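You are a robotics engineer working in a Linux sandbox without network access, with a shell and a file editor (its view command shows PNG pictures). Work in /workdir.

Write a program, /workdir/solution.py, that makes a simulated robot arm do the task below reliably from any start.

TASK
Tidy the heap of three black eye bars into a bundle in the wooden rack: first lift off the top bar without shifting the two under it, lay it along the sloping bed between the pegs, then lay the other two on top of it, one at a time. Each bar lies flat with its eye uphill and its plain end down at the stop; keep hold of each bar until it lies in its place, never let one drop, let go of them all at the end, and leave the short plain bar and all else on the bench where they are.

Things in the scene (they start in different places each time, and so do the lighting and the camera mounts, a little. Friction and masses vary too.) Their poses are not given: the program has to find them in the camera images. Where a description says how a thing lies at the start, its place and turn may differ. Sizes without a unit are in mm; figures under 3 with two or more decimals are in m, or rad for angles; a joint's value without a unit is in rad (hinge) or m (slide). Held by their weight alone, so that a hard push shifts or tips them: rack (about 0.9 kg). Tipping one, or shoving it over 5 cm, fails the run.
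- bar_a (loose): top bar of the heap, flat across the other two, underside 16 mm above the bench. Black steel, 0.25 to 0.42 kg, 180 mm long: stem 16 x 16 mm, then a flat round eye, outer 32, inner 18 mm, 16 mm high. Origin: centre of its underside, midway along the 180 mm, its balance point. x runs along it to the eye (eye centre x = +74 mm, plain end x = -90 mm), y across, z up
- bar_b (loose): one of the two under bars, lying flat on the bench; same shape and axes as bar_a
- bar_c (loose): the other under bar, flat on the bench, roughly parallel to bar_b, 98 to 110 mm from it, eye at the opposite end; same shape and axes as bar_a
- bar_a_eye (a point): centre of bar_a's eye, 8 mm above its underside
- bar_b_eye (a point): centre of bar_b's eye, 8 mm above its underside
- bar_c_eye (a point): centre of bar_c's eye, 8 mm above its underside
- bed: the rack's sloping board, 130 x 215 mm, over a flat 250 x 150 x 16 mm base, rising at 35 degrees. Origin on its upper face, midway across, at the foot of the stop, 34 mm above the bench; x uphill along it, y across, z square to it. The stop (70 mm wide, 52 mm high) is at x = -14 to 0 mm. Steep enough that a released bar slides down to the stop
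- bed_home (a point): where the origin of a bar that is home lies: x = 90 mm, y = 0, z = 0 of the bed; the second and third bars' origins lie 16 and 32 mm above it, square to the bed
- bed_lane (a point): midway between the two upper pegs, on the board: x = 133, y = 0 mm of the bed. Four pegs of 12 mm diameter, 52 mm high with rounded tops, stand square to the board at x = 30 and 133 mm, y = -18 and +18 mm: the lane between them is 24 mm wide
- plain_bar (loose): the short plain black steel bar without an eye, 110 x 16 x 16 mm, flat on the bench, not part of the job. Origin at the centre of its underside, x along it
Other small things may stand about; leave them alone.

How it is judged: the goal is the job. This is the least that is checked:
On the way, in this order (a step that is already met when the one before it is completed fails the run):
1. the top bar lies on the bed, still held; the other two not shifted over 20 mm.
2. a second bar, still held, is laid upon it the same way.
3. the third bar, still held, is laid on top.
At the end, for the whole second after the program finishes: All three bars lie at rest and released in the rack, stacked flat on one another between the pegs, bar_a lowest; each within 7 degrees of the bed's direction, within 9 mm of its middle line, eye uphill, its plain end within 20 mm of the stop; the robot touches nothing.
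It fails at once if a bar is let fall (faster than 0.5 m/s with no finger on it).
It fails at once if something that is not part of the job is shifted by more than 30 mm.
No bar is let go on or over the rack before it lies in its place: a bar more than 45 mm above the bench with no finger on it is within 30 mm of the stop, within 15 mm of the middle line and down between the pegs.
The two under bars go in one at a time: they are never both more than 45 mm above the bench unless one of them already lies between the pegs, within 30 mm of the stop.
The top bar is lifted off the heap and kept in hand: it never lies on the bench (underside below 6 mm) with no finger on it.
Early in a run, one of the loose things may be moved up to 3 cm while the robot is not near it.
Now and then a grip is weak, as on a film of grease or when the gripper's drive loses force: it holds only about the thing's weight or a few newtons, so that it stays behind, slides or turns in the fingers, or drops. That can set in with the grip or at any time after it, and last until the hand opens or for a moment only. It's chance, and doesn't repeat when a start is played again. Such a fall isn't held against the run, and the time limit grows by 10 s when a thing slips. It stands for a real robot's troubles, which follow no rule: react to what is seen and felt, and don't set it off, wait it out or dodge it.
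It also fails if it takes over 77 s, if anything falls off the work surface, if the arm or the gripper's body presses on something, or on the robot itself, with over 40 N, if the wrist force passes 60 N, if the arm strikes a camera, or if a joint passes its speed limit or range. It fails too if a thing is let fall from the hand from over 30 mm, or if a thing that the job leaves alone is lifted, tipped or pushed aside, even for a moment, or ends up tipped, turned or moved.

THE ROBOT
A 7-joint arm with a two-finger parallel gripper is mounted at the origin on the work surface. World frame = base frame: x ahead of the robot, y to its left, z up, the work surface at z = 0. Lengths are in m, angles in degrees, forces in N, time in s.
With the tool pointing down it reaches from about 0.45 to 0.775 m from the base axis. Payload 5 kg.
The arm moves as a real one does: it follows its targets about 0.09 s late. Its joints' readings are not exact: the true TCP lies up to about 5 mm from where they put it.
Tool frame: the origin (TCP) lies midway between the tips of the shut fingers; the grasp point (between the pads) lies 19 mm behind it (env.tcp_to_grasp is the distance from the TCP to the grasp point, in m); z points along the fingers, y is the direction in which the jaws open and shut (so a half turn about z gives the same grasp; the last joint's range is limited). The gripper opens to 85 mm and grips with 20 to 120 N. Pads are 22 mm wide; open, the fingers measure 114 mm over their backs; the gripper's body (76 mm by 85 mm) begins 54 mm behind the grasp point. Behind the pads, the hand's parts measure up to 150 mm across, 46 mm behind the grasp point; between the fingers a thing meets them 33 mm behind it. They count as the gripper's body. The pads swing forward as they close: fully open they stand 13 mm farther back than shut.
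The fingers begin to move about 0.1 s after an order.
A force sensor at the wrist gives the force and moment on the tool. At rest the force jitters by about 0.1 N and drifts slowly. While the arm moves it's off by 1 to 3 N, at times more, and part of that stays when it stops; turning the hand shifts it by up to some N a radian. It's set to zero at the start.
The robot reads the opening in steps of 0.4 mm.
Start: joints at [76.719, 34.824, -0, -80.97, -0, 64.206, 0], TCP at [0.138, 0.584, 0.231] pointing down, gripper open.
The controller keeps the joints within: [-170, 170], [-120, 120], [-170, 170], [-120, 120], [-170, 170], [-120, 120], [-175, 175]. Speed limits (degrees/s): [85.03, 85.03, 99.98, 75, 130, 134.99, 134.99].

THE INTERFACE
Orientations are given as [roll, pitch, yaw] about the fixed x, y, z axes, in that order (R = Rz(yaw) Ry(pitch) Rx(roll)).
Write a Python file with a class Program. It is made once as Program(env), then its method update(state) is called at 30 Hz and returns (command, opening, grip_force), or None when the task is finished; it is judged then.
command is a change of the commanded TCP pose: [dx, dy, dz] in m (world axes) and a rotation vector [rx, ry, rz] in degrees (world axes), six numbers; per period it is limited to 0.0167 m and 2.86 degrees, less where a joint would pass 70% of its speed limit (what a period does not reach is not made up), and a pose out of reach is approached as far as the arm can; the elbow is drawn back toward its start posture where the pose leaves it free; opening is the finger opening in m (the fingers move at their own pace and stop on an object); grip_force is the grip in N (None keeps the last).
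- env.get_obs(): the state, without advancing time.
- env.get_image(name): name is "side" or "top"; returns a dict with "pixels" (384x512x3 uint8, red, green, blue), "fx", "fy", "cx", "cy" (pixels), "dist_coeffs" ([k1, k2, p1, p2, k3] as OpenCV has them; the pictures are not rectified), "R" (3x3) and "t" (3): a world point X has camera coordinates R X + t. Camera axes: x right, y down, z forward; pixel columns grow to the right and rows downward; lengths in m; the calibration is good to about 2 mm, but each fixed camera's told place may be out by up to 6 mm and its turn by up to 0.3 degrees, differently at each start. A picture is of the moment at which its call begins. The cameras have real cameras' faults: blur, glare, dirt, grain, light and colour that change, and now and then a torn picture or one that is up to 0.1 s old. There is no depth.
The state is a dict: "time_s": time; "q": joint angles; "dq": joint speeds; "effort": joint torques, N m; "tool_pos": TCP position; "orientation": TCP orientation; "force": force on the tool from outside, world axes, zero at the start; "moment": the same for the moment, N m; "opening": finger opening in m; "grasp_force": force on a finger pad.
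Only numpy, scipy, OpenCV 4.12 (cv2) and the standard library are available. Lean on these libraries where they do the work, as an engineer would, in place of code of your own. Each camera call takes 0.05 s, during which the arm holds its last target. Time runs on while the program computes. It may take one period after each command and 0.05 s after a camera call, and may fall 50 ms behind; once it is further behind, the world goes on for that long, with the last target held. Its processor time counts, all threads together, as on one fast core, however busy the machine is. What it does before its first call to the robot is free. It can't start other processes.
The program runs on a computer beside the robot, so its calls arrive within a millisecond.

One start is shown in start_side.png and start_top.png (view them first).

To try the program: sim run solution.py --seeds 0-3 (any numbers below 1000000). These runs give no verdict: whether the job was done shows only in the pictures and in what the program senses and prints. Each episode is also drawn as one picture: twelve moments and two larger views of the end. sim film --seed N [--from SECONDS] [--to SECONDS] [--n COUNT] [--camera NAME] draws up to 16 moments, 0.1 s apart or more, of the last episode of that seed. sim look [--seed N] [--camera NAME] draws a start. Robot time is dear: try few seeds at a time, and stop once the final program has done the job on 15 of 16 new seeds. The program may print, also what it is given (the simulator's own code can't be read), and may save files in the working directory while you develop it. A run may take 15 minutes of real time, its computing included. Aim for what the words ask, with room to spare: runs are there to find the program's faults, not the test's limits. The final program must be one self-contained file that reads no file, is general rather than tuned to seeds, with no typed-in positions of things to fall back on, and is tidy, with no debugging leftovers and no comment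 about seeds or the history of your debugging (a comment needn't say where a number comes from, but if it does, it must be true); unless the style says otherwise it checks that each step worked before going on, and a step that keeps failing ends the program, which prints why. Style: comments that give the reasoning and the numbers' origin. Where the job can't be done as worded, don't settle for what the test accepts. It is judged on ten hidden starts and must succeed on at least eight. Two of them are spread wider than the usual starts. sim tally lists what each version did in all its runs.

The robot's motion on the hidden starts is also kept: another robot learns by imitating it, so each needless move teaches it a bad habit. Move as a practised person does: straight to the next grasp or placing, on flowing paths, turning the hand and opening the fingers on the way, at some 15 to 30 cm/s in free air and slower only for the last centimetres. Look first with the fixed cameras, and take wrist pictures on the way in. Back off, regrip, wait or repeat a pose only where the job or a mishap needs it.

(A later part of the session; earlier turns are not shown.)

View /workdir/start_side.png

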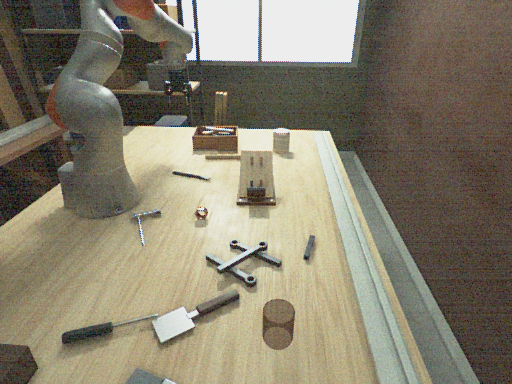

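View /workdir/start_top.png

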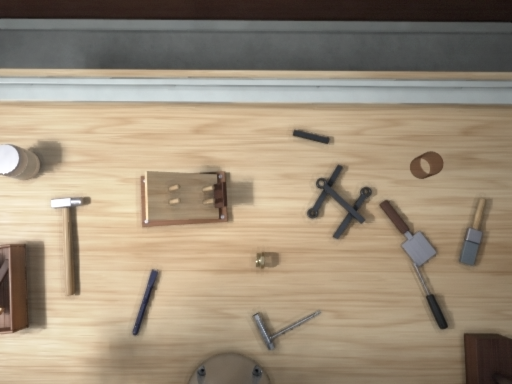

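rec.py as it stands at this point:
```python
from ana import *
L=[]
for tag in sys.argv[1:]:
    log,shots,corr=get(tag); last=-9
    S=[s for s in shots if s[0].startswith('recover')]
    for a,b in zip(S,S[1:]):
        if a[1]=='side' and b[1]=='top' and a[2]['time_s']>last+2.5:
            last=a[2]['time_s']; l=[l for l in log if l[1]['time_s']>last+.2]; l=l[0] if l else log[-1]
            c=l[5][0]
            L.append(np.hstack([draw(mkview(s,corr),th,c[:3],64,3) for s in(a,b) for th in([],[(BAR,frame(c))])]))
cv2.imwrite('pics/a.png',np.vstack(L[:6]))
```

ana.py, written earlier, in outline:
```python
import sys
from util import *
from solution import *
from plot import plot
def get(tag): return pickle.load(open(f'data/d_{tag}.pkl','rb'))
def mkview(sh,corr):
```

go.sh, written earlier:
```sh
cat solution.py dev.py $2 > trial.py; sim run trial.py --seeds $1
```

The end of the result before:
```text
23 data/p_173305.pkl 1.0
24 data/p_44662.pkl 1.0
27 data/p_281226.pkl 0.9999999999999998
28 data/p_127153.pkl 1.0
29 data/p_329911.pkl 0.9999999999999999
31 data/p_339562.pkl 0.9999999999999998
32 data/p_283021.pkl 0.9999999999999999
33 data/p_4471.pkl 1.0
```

```bash
cd /workdir; cat inj.py - > i2.py <<'E'
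FAULTS={283021:[],127153:[(1,'lay.feel',1.0,.02,.25),(2,'lay',.3,.02,.25)],281226:[(0,'lay.feel',.1,.02,.25),(1,'carry',.25,.02,.2)]}
E
sh go.sh 27-28 i2.py; sh go.sh 32 i2.py
```

```text
seed 27: ran (42.22 s, 2.13 s of it while the program computed)
  peaks (forces smoothed over 0.04 s; joint_speed as a share of its limit): {'wrist_N': 19.38, 'joint_speed': 0.7}
  printed:
    8.7 ratio 0.98 [0.    0.01  0.006 0.    0.325]
    8.7 held [  0.6  -4.4  -2.7   0.  279.8] 0.37
    9.4 INJECT (0, 'lay.feel', 0.1, 0.02, 0.25)
    Bar 1: it slipped from the fingers
    11.5 found [(0.52, [0.456, 0.218, 0.101, 1.434, 0.27]), (0.39, [0.455, 0.215, 0.098, -1.733, -0.259]), (0.4, [0.488, 0.497, 0.017, -2.506, 0.175]), (0.53, [0.456, 0.219, 0.102, 1.433, 0.305])]
    15.1 ratio 1.0 [-0.006 -0.006  0.006  0.     0.425]
    15.1 held [  3.8  -6.1  -2.8   0.  279.7] 0.36
    17.8 touch 1.0 [ 1.5  2.6 13.9]
    19.0 stop 15.9 [ 3.7 -1.7 -3.3]
    23.0 INJECT (1, 'carry', 0.25, 0.02, 0.2)
    Bar 2: it slipped from the fingers
    25.2 found [(0.5, [0.529, -0.034, 0.017, -3.005, -0.009])]
    Bar 2: the fingers closed to 0 mm, not on the stem
    29.1 stayed [  2. -28.  -0.   1.   0.] 0.49
    30.9 found []
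    31.6 found [(0.49, [0.529, -0.035, 0.017, -3.006, -0.009])]
    Bar 2: the fingers closed to 0 mm, not on the stem
    35.8 stayed [  2. -28.  -0.   3.   0.] 0.52
    37.5 found [(0.49, [0.529, -0.035, 0.017, -3.007, -0.009])]
    Bar 2: the fingers closed to 0 mm, not on the stem
    Stopped with 1 of 3 bars laid: the next bar was not laid in 4 tries
    tag 281226
seed 28: ran (41.52 s, 1.17 s of it while the program computed)
  peaks (forces smoothed over 0.04 s; joint_speed as a share of its limit): {'wrist_N': 26.12, 'joint_speed': 0.7}
  printed:
    8.9 ratio 1.12 [-0.048 -0.002  0.003  0.    -0.625]
    8.9 held [ 18.7   1.6  -4.   -0.  419.2] 0.41
    11.6 touch -0.0 [ 3.4 -0.  12.6]
    12.4 stop 11.7 [7.3 0.1 0.9]
    18.5 ratio 1.03 [-0.046  0.002  0.003  0.    -0.725]
    18.5 held [  7.8   1.8  -2.7   0.  279.2] 0.37
    20.0 INJECT (1, 'lay.feel', 1.0, 0.02, 0.25)
    20.6 touch 4.3 [ 6.5  4.4 29.6]
    20.7 stop 0.4 [ 5.1 -0.2 -1.8]
    26.7 ratio 0.83 [ 0.042 -0.    -0.006  0.     0.075]
    26.7 held [ 11.5   2.   -2.5  -0.  277.4] 0.43
    27.0 INJECT (2, 'lay', 0.3, 0.02, 0.25)
    Bar 3: it slipped from the fingers
    29.0 found [(0.32, [0.415, 0.268, 0.112, -1.997, 0.098]), (0.4, [0.461, 0.181, 0.114, 1.232, 0.478])]
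    32.3 ratio 0.8 [-0.04   0.006  0.003  0.    -0.725]
    32.3 held [ -43.     1.8    4.5   -0.  -735.6] 0.37
    Bar 3: it has slid or turned too far in the fingers
    35.9 found [(0.44, [0.469, 0.2, 0.113, 1.238, 0.601])]
    39.3 stop 0.7 [4.5 0.5 0.5]
    40.1 bundle 0.37
    All three bars lie in the rack.
    tag 127153
seed 27 drawn, picture: /workdir/pics/film_48_27.png
seed 28 drawn, picture: /workdir/pics/film_48_28.png
2 run
seed 32: ran (32.82 s, 0.51 s of it while the program computed)
  peaks (forces smoothed over 0.04 s; joint_speed as a share of its limit): {'wrist_N': 23.64, 'joint_speed': 0.69}
  printed:
    8.6 ratio 0.94 [ 0.014 -0.006 -0.003  0.     0.525]
    8.6 held [ 13.3  -6.3  -4.1   0.  419.2] 0.54
    11.0 touch 4.1 [ 4.9  1.8 24.9]
    12.3 stop 18.4 [9.1 0.5 1.5]
    18.9 ratio 0.91 [ 0.034 -0.006 -0.006  0.    -0.075]
    18.9 held [ 10.8  -6.3  -1.5  -0.  139.1] 0.45
    21.0 touch 3.7 [ 2.8  3.6 22.8]
    21.7 stop 11.4 [8.6 0.  0.4]
    28.0 ratio 0.99 [ 0.002 -0.002 -0.006  0.     0.075]
    28.0 held [  8.8  -6.2  -1.4  -0.  139.3] 0.44
    29.9 touch 3.0 [ 2.7  2.3 21.4]
    30.6 stop 11.3 [ 9.3 -0.9 -0.5]
    31.4 bundle 0.5
    All three bars lie in the rack.
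    tag 283021
seed 32 drawn, picture: /workdir/pics/film_49_32.png
1 run
```

```bash
cd /workdir; python3 rec.py 281226 127153; cp pics/a.png pics/b.png; python3 ana.py 281226 127153 283021; cat > t12.py <<'E'
from ana import *
for f in sorted(glob.glob('data/d_*.pkl')):
    log,_,_=pickle.load(open(f,'rb')); out=[];cur=[]
    for l in log:
        if l[0].startswith('carry'): cur.append(l[1]['grasp_force'])
        elif cur: out.append(round(float(np.ptp(cur[9:])),2) if len(cur)>10 else None); cur=[]
    print(f,out)
E
python3 t12.py
```

View /workdir/pics/b.png

View /workdir/pics/a.png

```text
data/d_127153.pkl [0.04, 0.02, 0.03, 0.02]
data/d_220717.pkl [0.09, 0.07, 0.07]
data/d_245374.pkl [2.65, 0.15, 0.13]
data/d_281226.pkl [1.02, 0.03, 31.26]
data/d_283021.pkl [0.06, 0.07, 0.04]
data/d_290325.pkl [0.07, 0.1, 0.07]
data/d_337961.pkl [0.0, 0.08, 30.91, 0.1, 0.09]
data/d_355432.pkl [0.1, 0.14, 0.12]
data/d_36668.pkl [31.39, 0.09, 30.74, 0.08, 31.46, 0.1]
data/d_396953.pkl [31.45, 0.08, 0.09]
data/d_428193.pkl [0.08, 0.08, 0.1]
data/d_45313.pkl [0.09, 0.16, 0.1]
data/d_90180.pkl [0.1, 0.07, 0.05]
```

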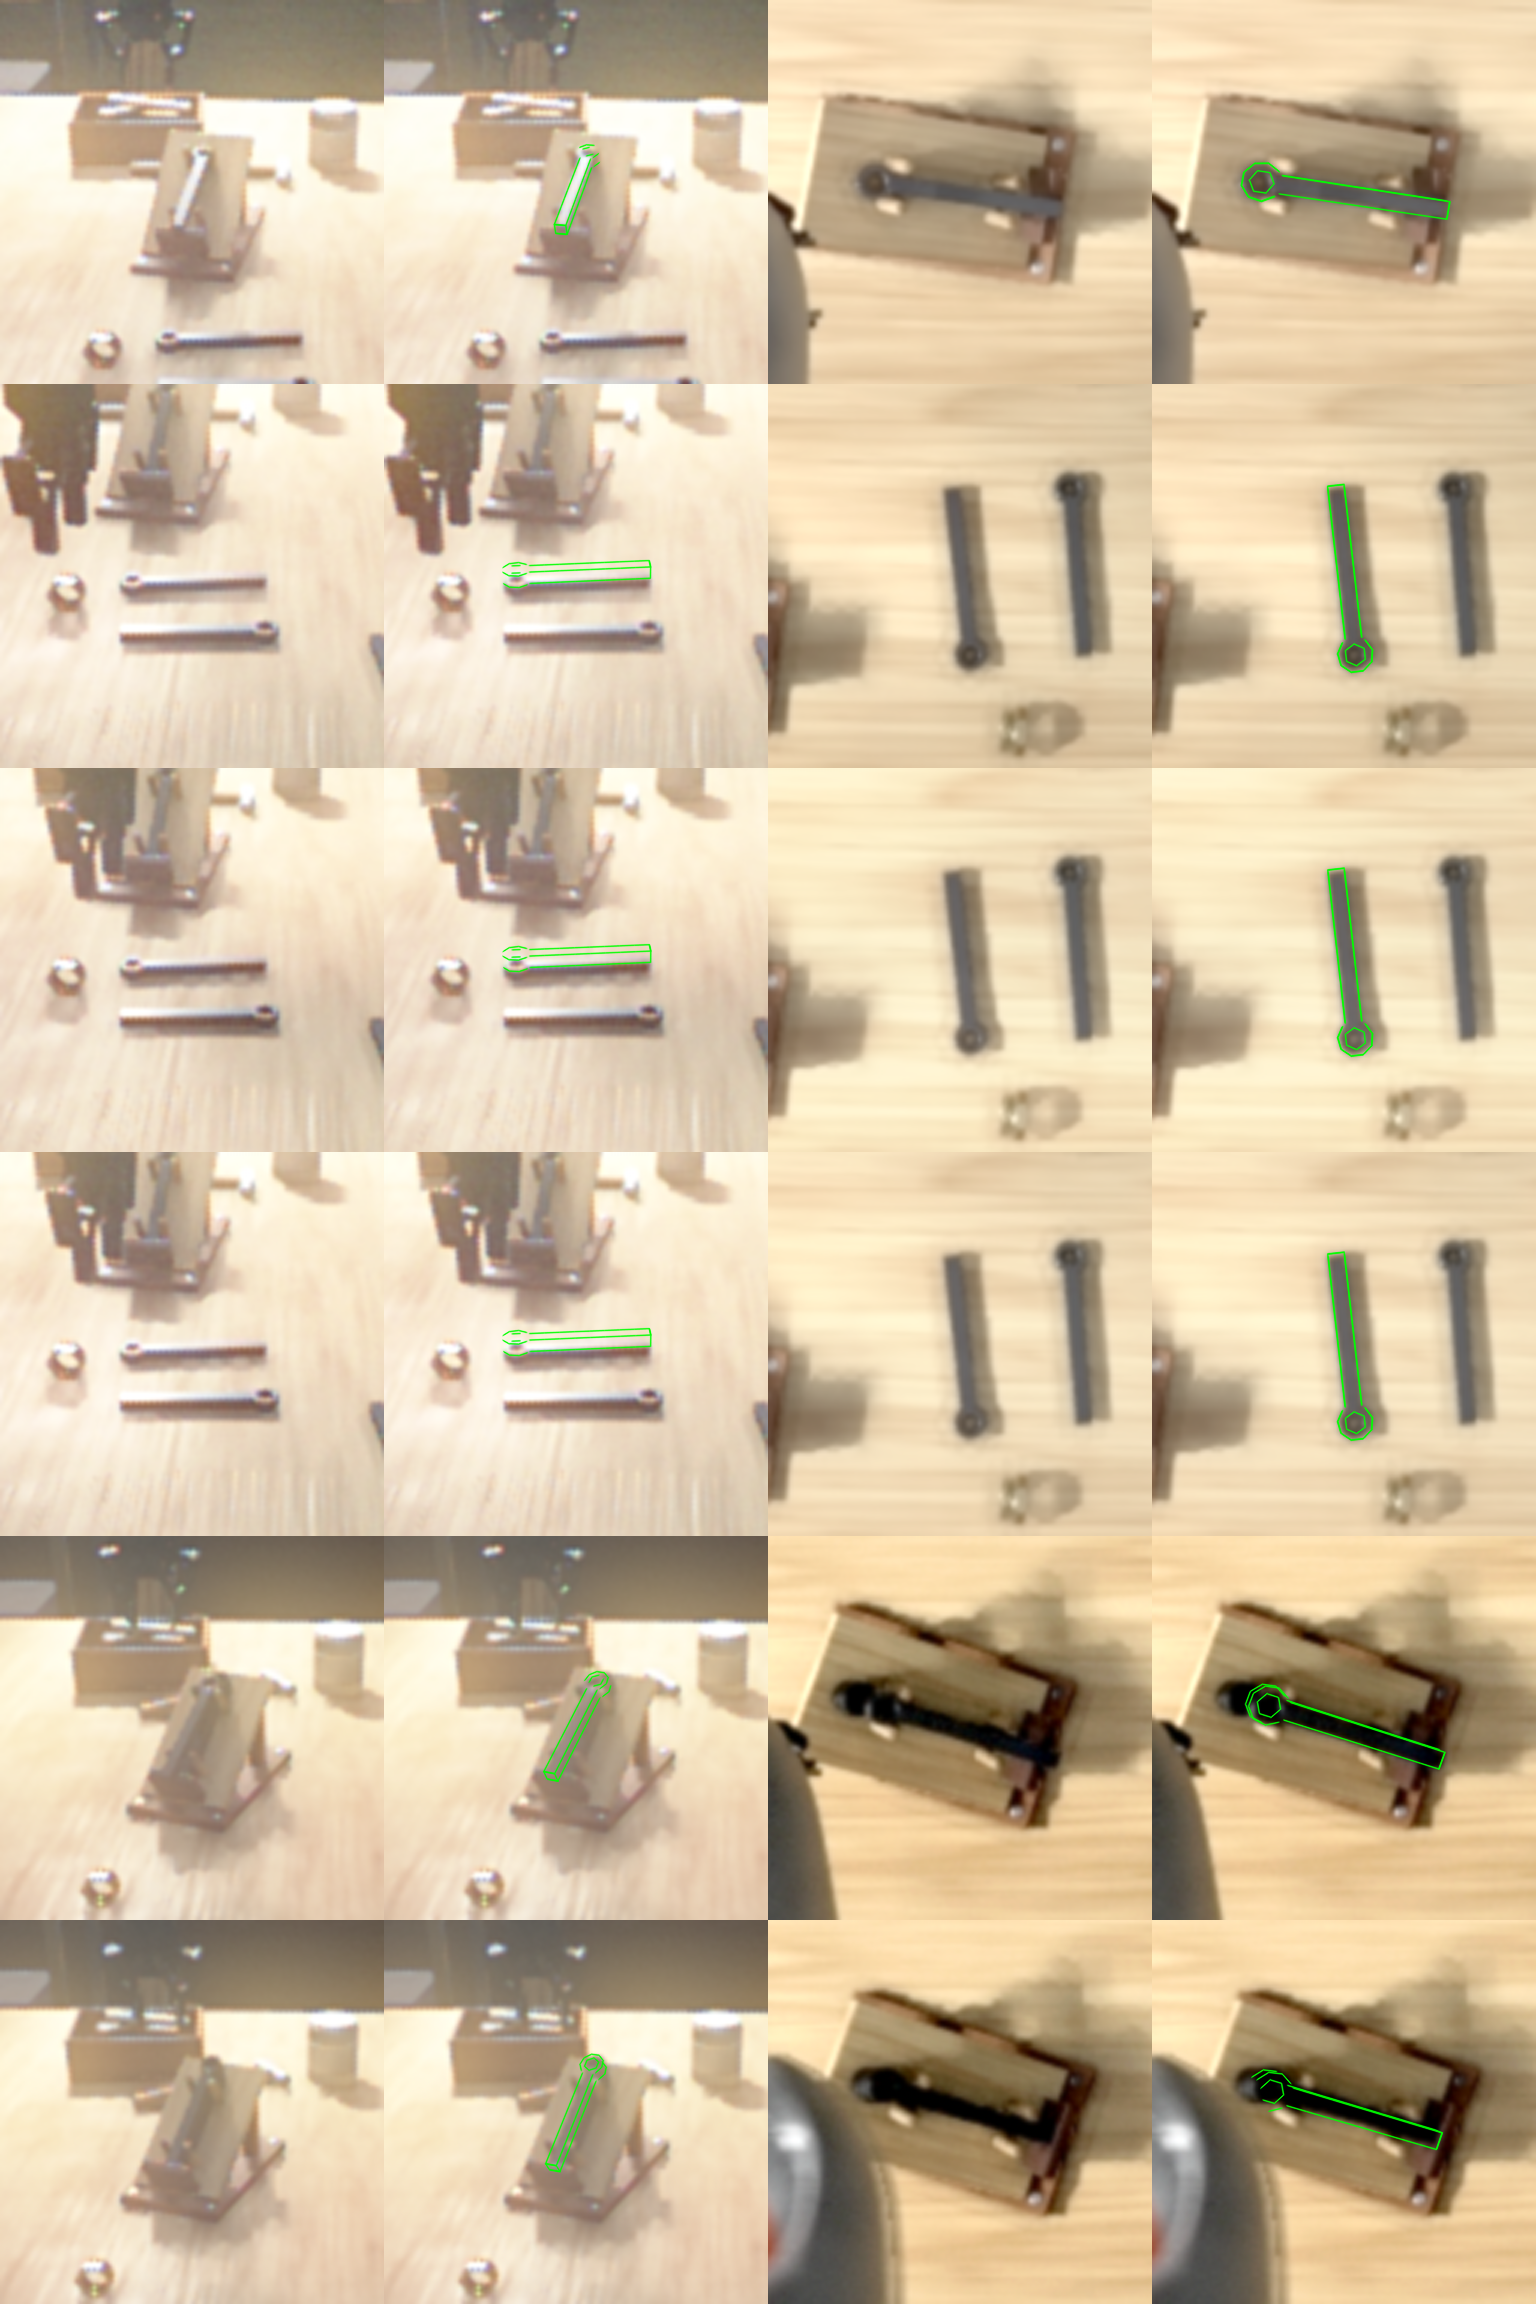

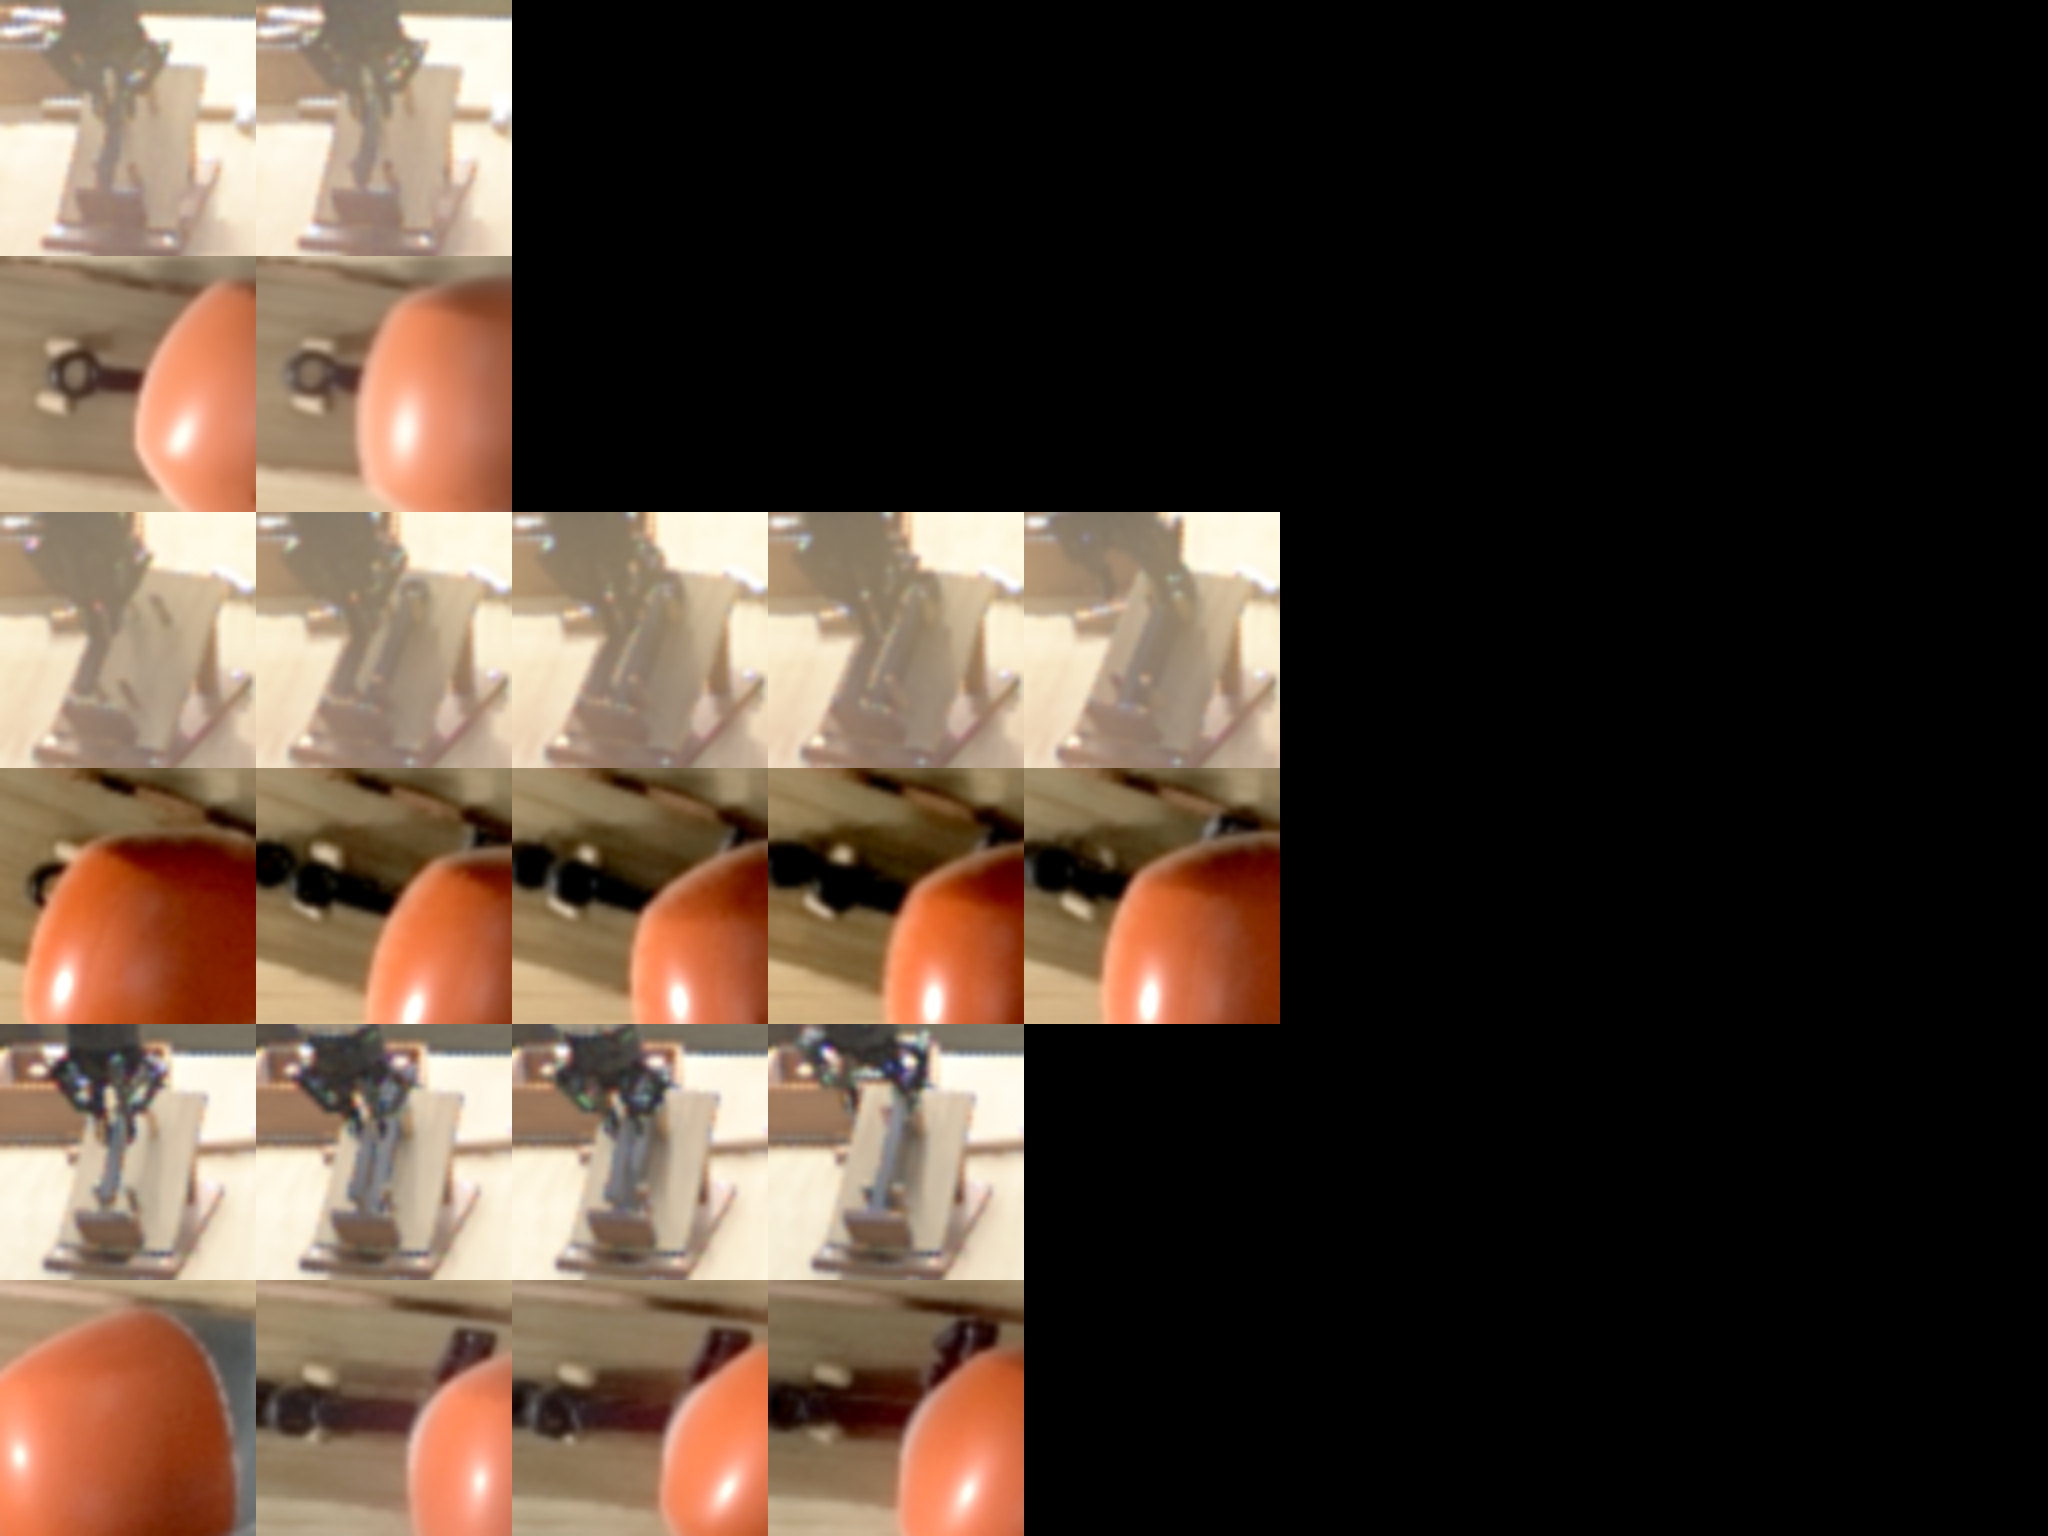

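```bash
cd /workdir; python3 - <<'E'
from ana import *
np.set_printoptions(precision=3)
log,shots,corr=get(281226); last=None
for l in log:
    k=str([b for b in l[5]])
    if k!=last: print(round(l[1]['time_s'],1),l[0],k)
    last=k
E
sim film --seed 28 --from 33 --to 41.5 --n 8 --camera top
```

View /workdir/pics/film_48_28.png

```text
0.0 pick0 [array([ 0.522, -0.09 ,  0.016,  4.787, -0.   ]), array([ 0.547, -0.142,  0.   ,  0.061,  0.   ]), array([ 0.53 , -0.034, -0.   ,  3.282, -0.   ])]
11.5 pick0 [array([0.456, 0.219, 0.102, 1.433, 0.305]), array([ 0.547, -0.142,  0.   ,  0.061,  0.   ]), array([ 0.53 , -0.034, -0.   ,  3.282, -0.   ])]
19.0 release1 [array([ 0.547, -0.142,  0.   ,  0.061,  0.   ]), array([ 0.53 , -0.034, -0.   ,  3.282, -0.   ])]
19.2 release1 [array([ 0.547, -0.141,  0.   ,  0.061,  0.   ]), array([ 0.53 , -0.034, -0.   ,  3.282, -0.   ])]
19.2 release1 [array([ 0.547, -0.141,  0.   ,  0.061,  0.   ]), array([ 0.53 , -0.033, -0.   ,  3.278, -0.   ])]
25.2 pick1 [array([ 0.529, -0.034,  0.017, -3.005, -0.009]), array([ 0.53 , -0.033, -0.   ,  3.278, -0.   ])]
30.9 pick1 [array([ 0.529, -0.035,  0.017, -3.006, -0.009]), array([ 0.53 , -0.033, -0.   ,  3.278, -0.   ])]
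37.5 pick1 [array([ 0.529, -0.035,  0.017, -3.007, -0.009]), array([ 0.53 , -0.033, -0.   ,  3.278, -0.   ])]
picture: /workdir/pics/part_0_28.png
```

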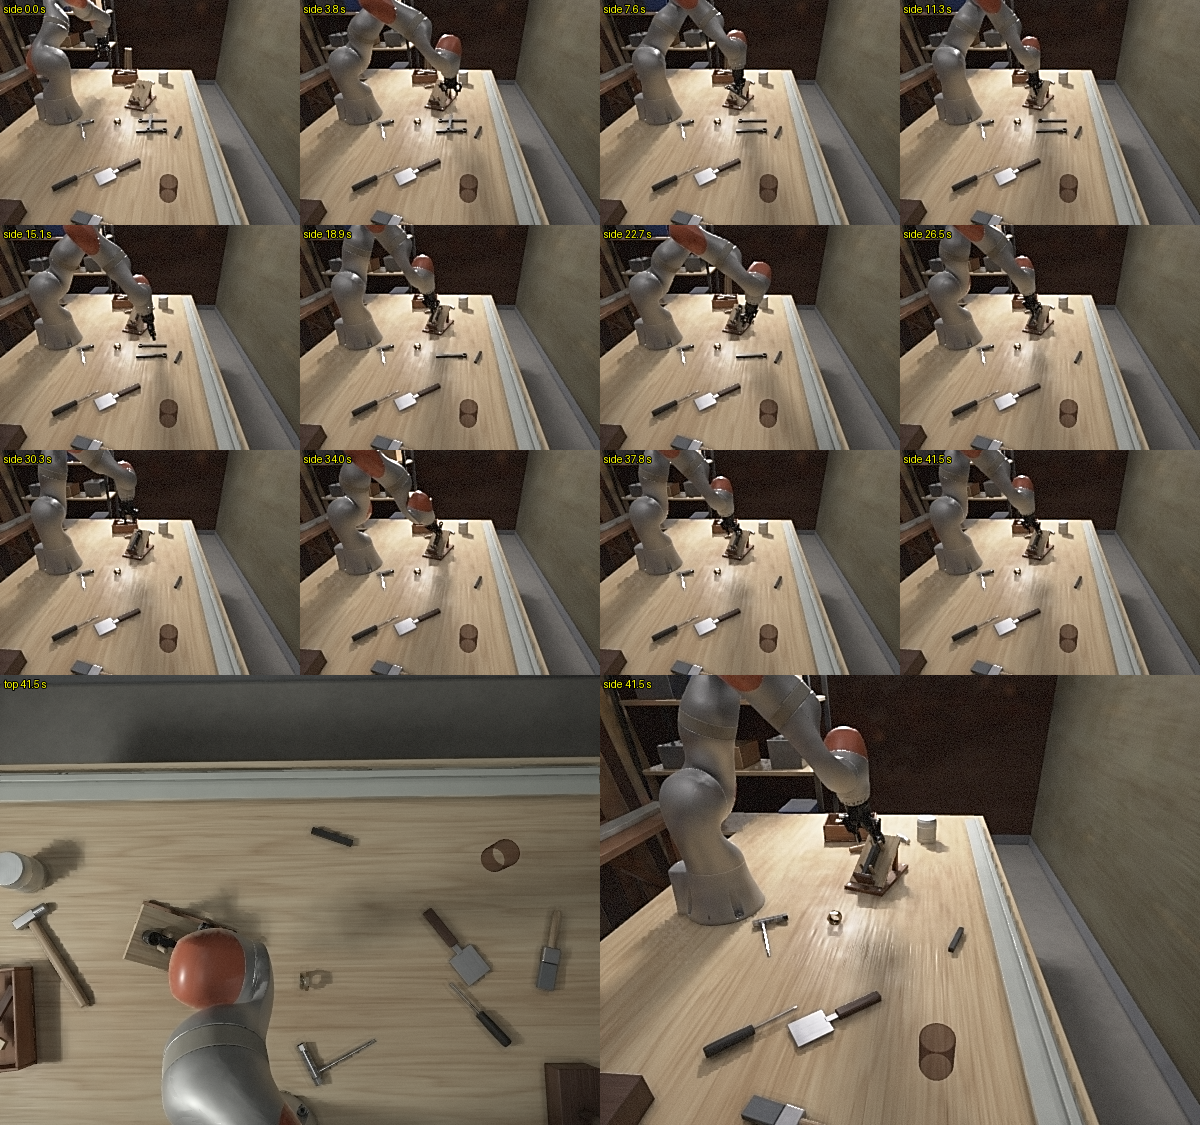

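```bash
cd /workdir; python3 - <<'E'
from ana import *
np.set_printoptions(precision=3)
log,shots,corr=get(281226)
S=[s for s in shots if 24<s[2]['time_s']<25.3]; V=[mkview(s,corr) for s in S[:2]]; top=V[1]
P=Program(None); l=[l for l in log if l[1]['time_s']>24][0]; P.rack,P.bars,P.level=l[4],l[5],1
F=P.bar_finder; sc=F.scores(top)
for o in peaks(sc,F.HEADINGS,F.STEP,14,9):
    print(o,hidden(o[None,:3],top.centre,top.blockers),F.best_near(sc,o,[0],[0],[0])[1])
    if np.linalg.norm(o[:2]-(.547,-.142))<.06:
      for w in (o,reversed_bar(o)):
        pl=places_behind(w,top.centre,.045); ok=can_rest(pl,P.obstacles()); pl=pl[ok]; m=match(V,BAR,frame(pl)); print('  ',ok.sum(),pl[m.argmax()],m.max(),best_rest(V,pl,P.obstacles()))
cv2.imwrite('pics/a.png',np.hstack([s[3]['pixels'][:,:,::-1] for s in S[:2]]))
E
```

View /workdir/pics/a.png

```text
[ 0.546 -0.144  0.     0.087  0.   ] [False] 0.56178534
   69 [ 0.546 -0.144  0.     0.087  0.   ] 0.5752000041391657 (0.0, None)
   69 [ 0.542 -0.145  0.    -3.054  0.   ] 0.49480007970055867 (0.0, None)
[ 0.531 -0.033  0.     3.316  0.   ] [False] 0.49869236
[0.459 0.27  0.    1.484 0.   ] [False] 0.46208766
[ 0.753 -0.204  0.     1.745  0.   ] [False] 0.42612588
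[0.402 0.507 0.    3.142 0.   ] [False] 0.27396882
[0.477 0.51  0.    3.142 0.   ] [False] 0.26637217
[0.507 0.51  0.    3.142 0.   ] [False] 0.26547286
[0.447 0.51  0.    3.142 0.   ] [False] 0.25317943
[ 0.444 -0.366  0.     3.927  0.   ] [ True] 0.2290178
[0.366 0.549 0.    3.142 0.   ] [False] 0.19113784
[ 0.447 -0.411  0.     1.396  0.   ] [ True] 0.18628667
[0.585 0.507 0.    1.396 0.   ] [False] 0.18109049
[ 0.456 -0.309  0.     4.712  0.   ] [False] 0.1779739
[ 0.468 -0.414  0.     1.745  0.   ] [ True] 0.17687184
```

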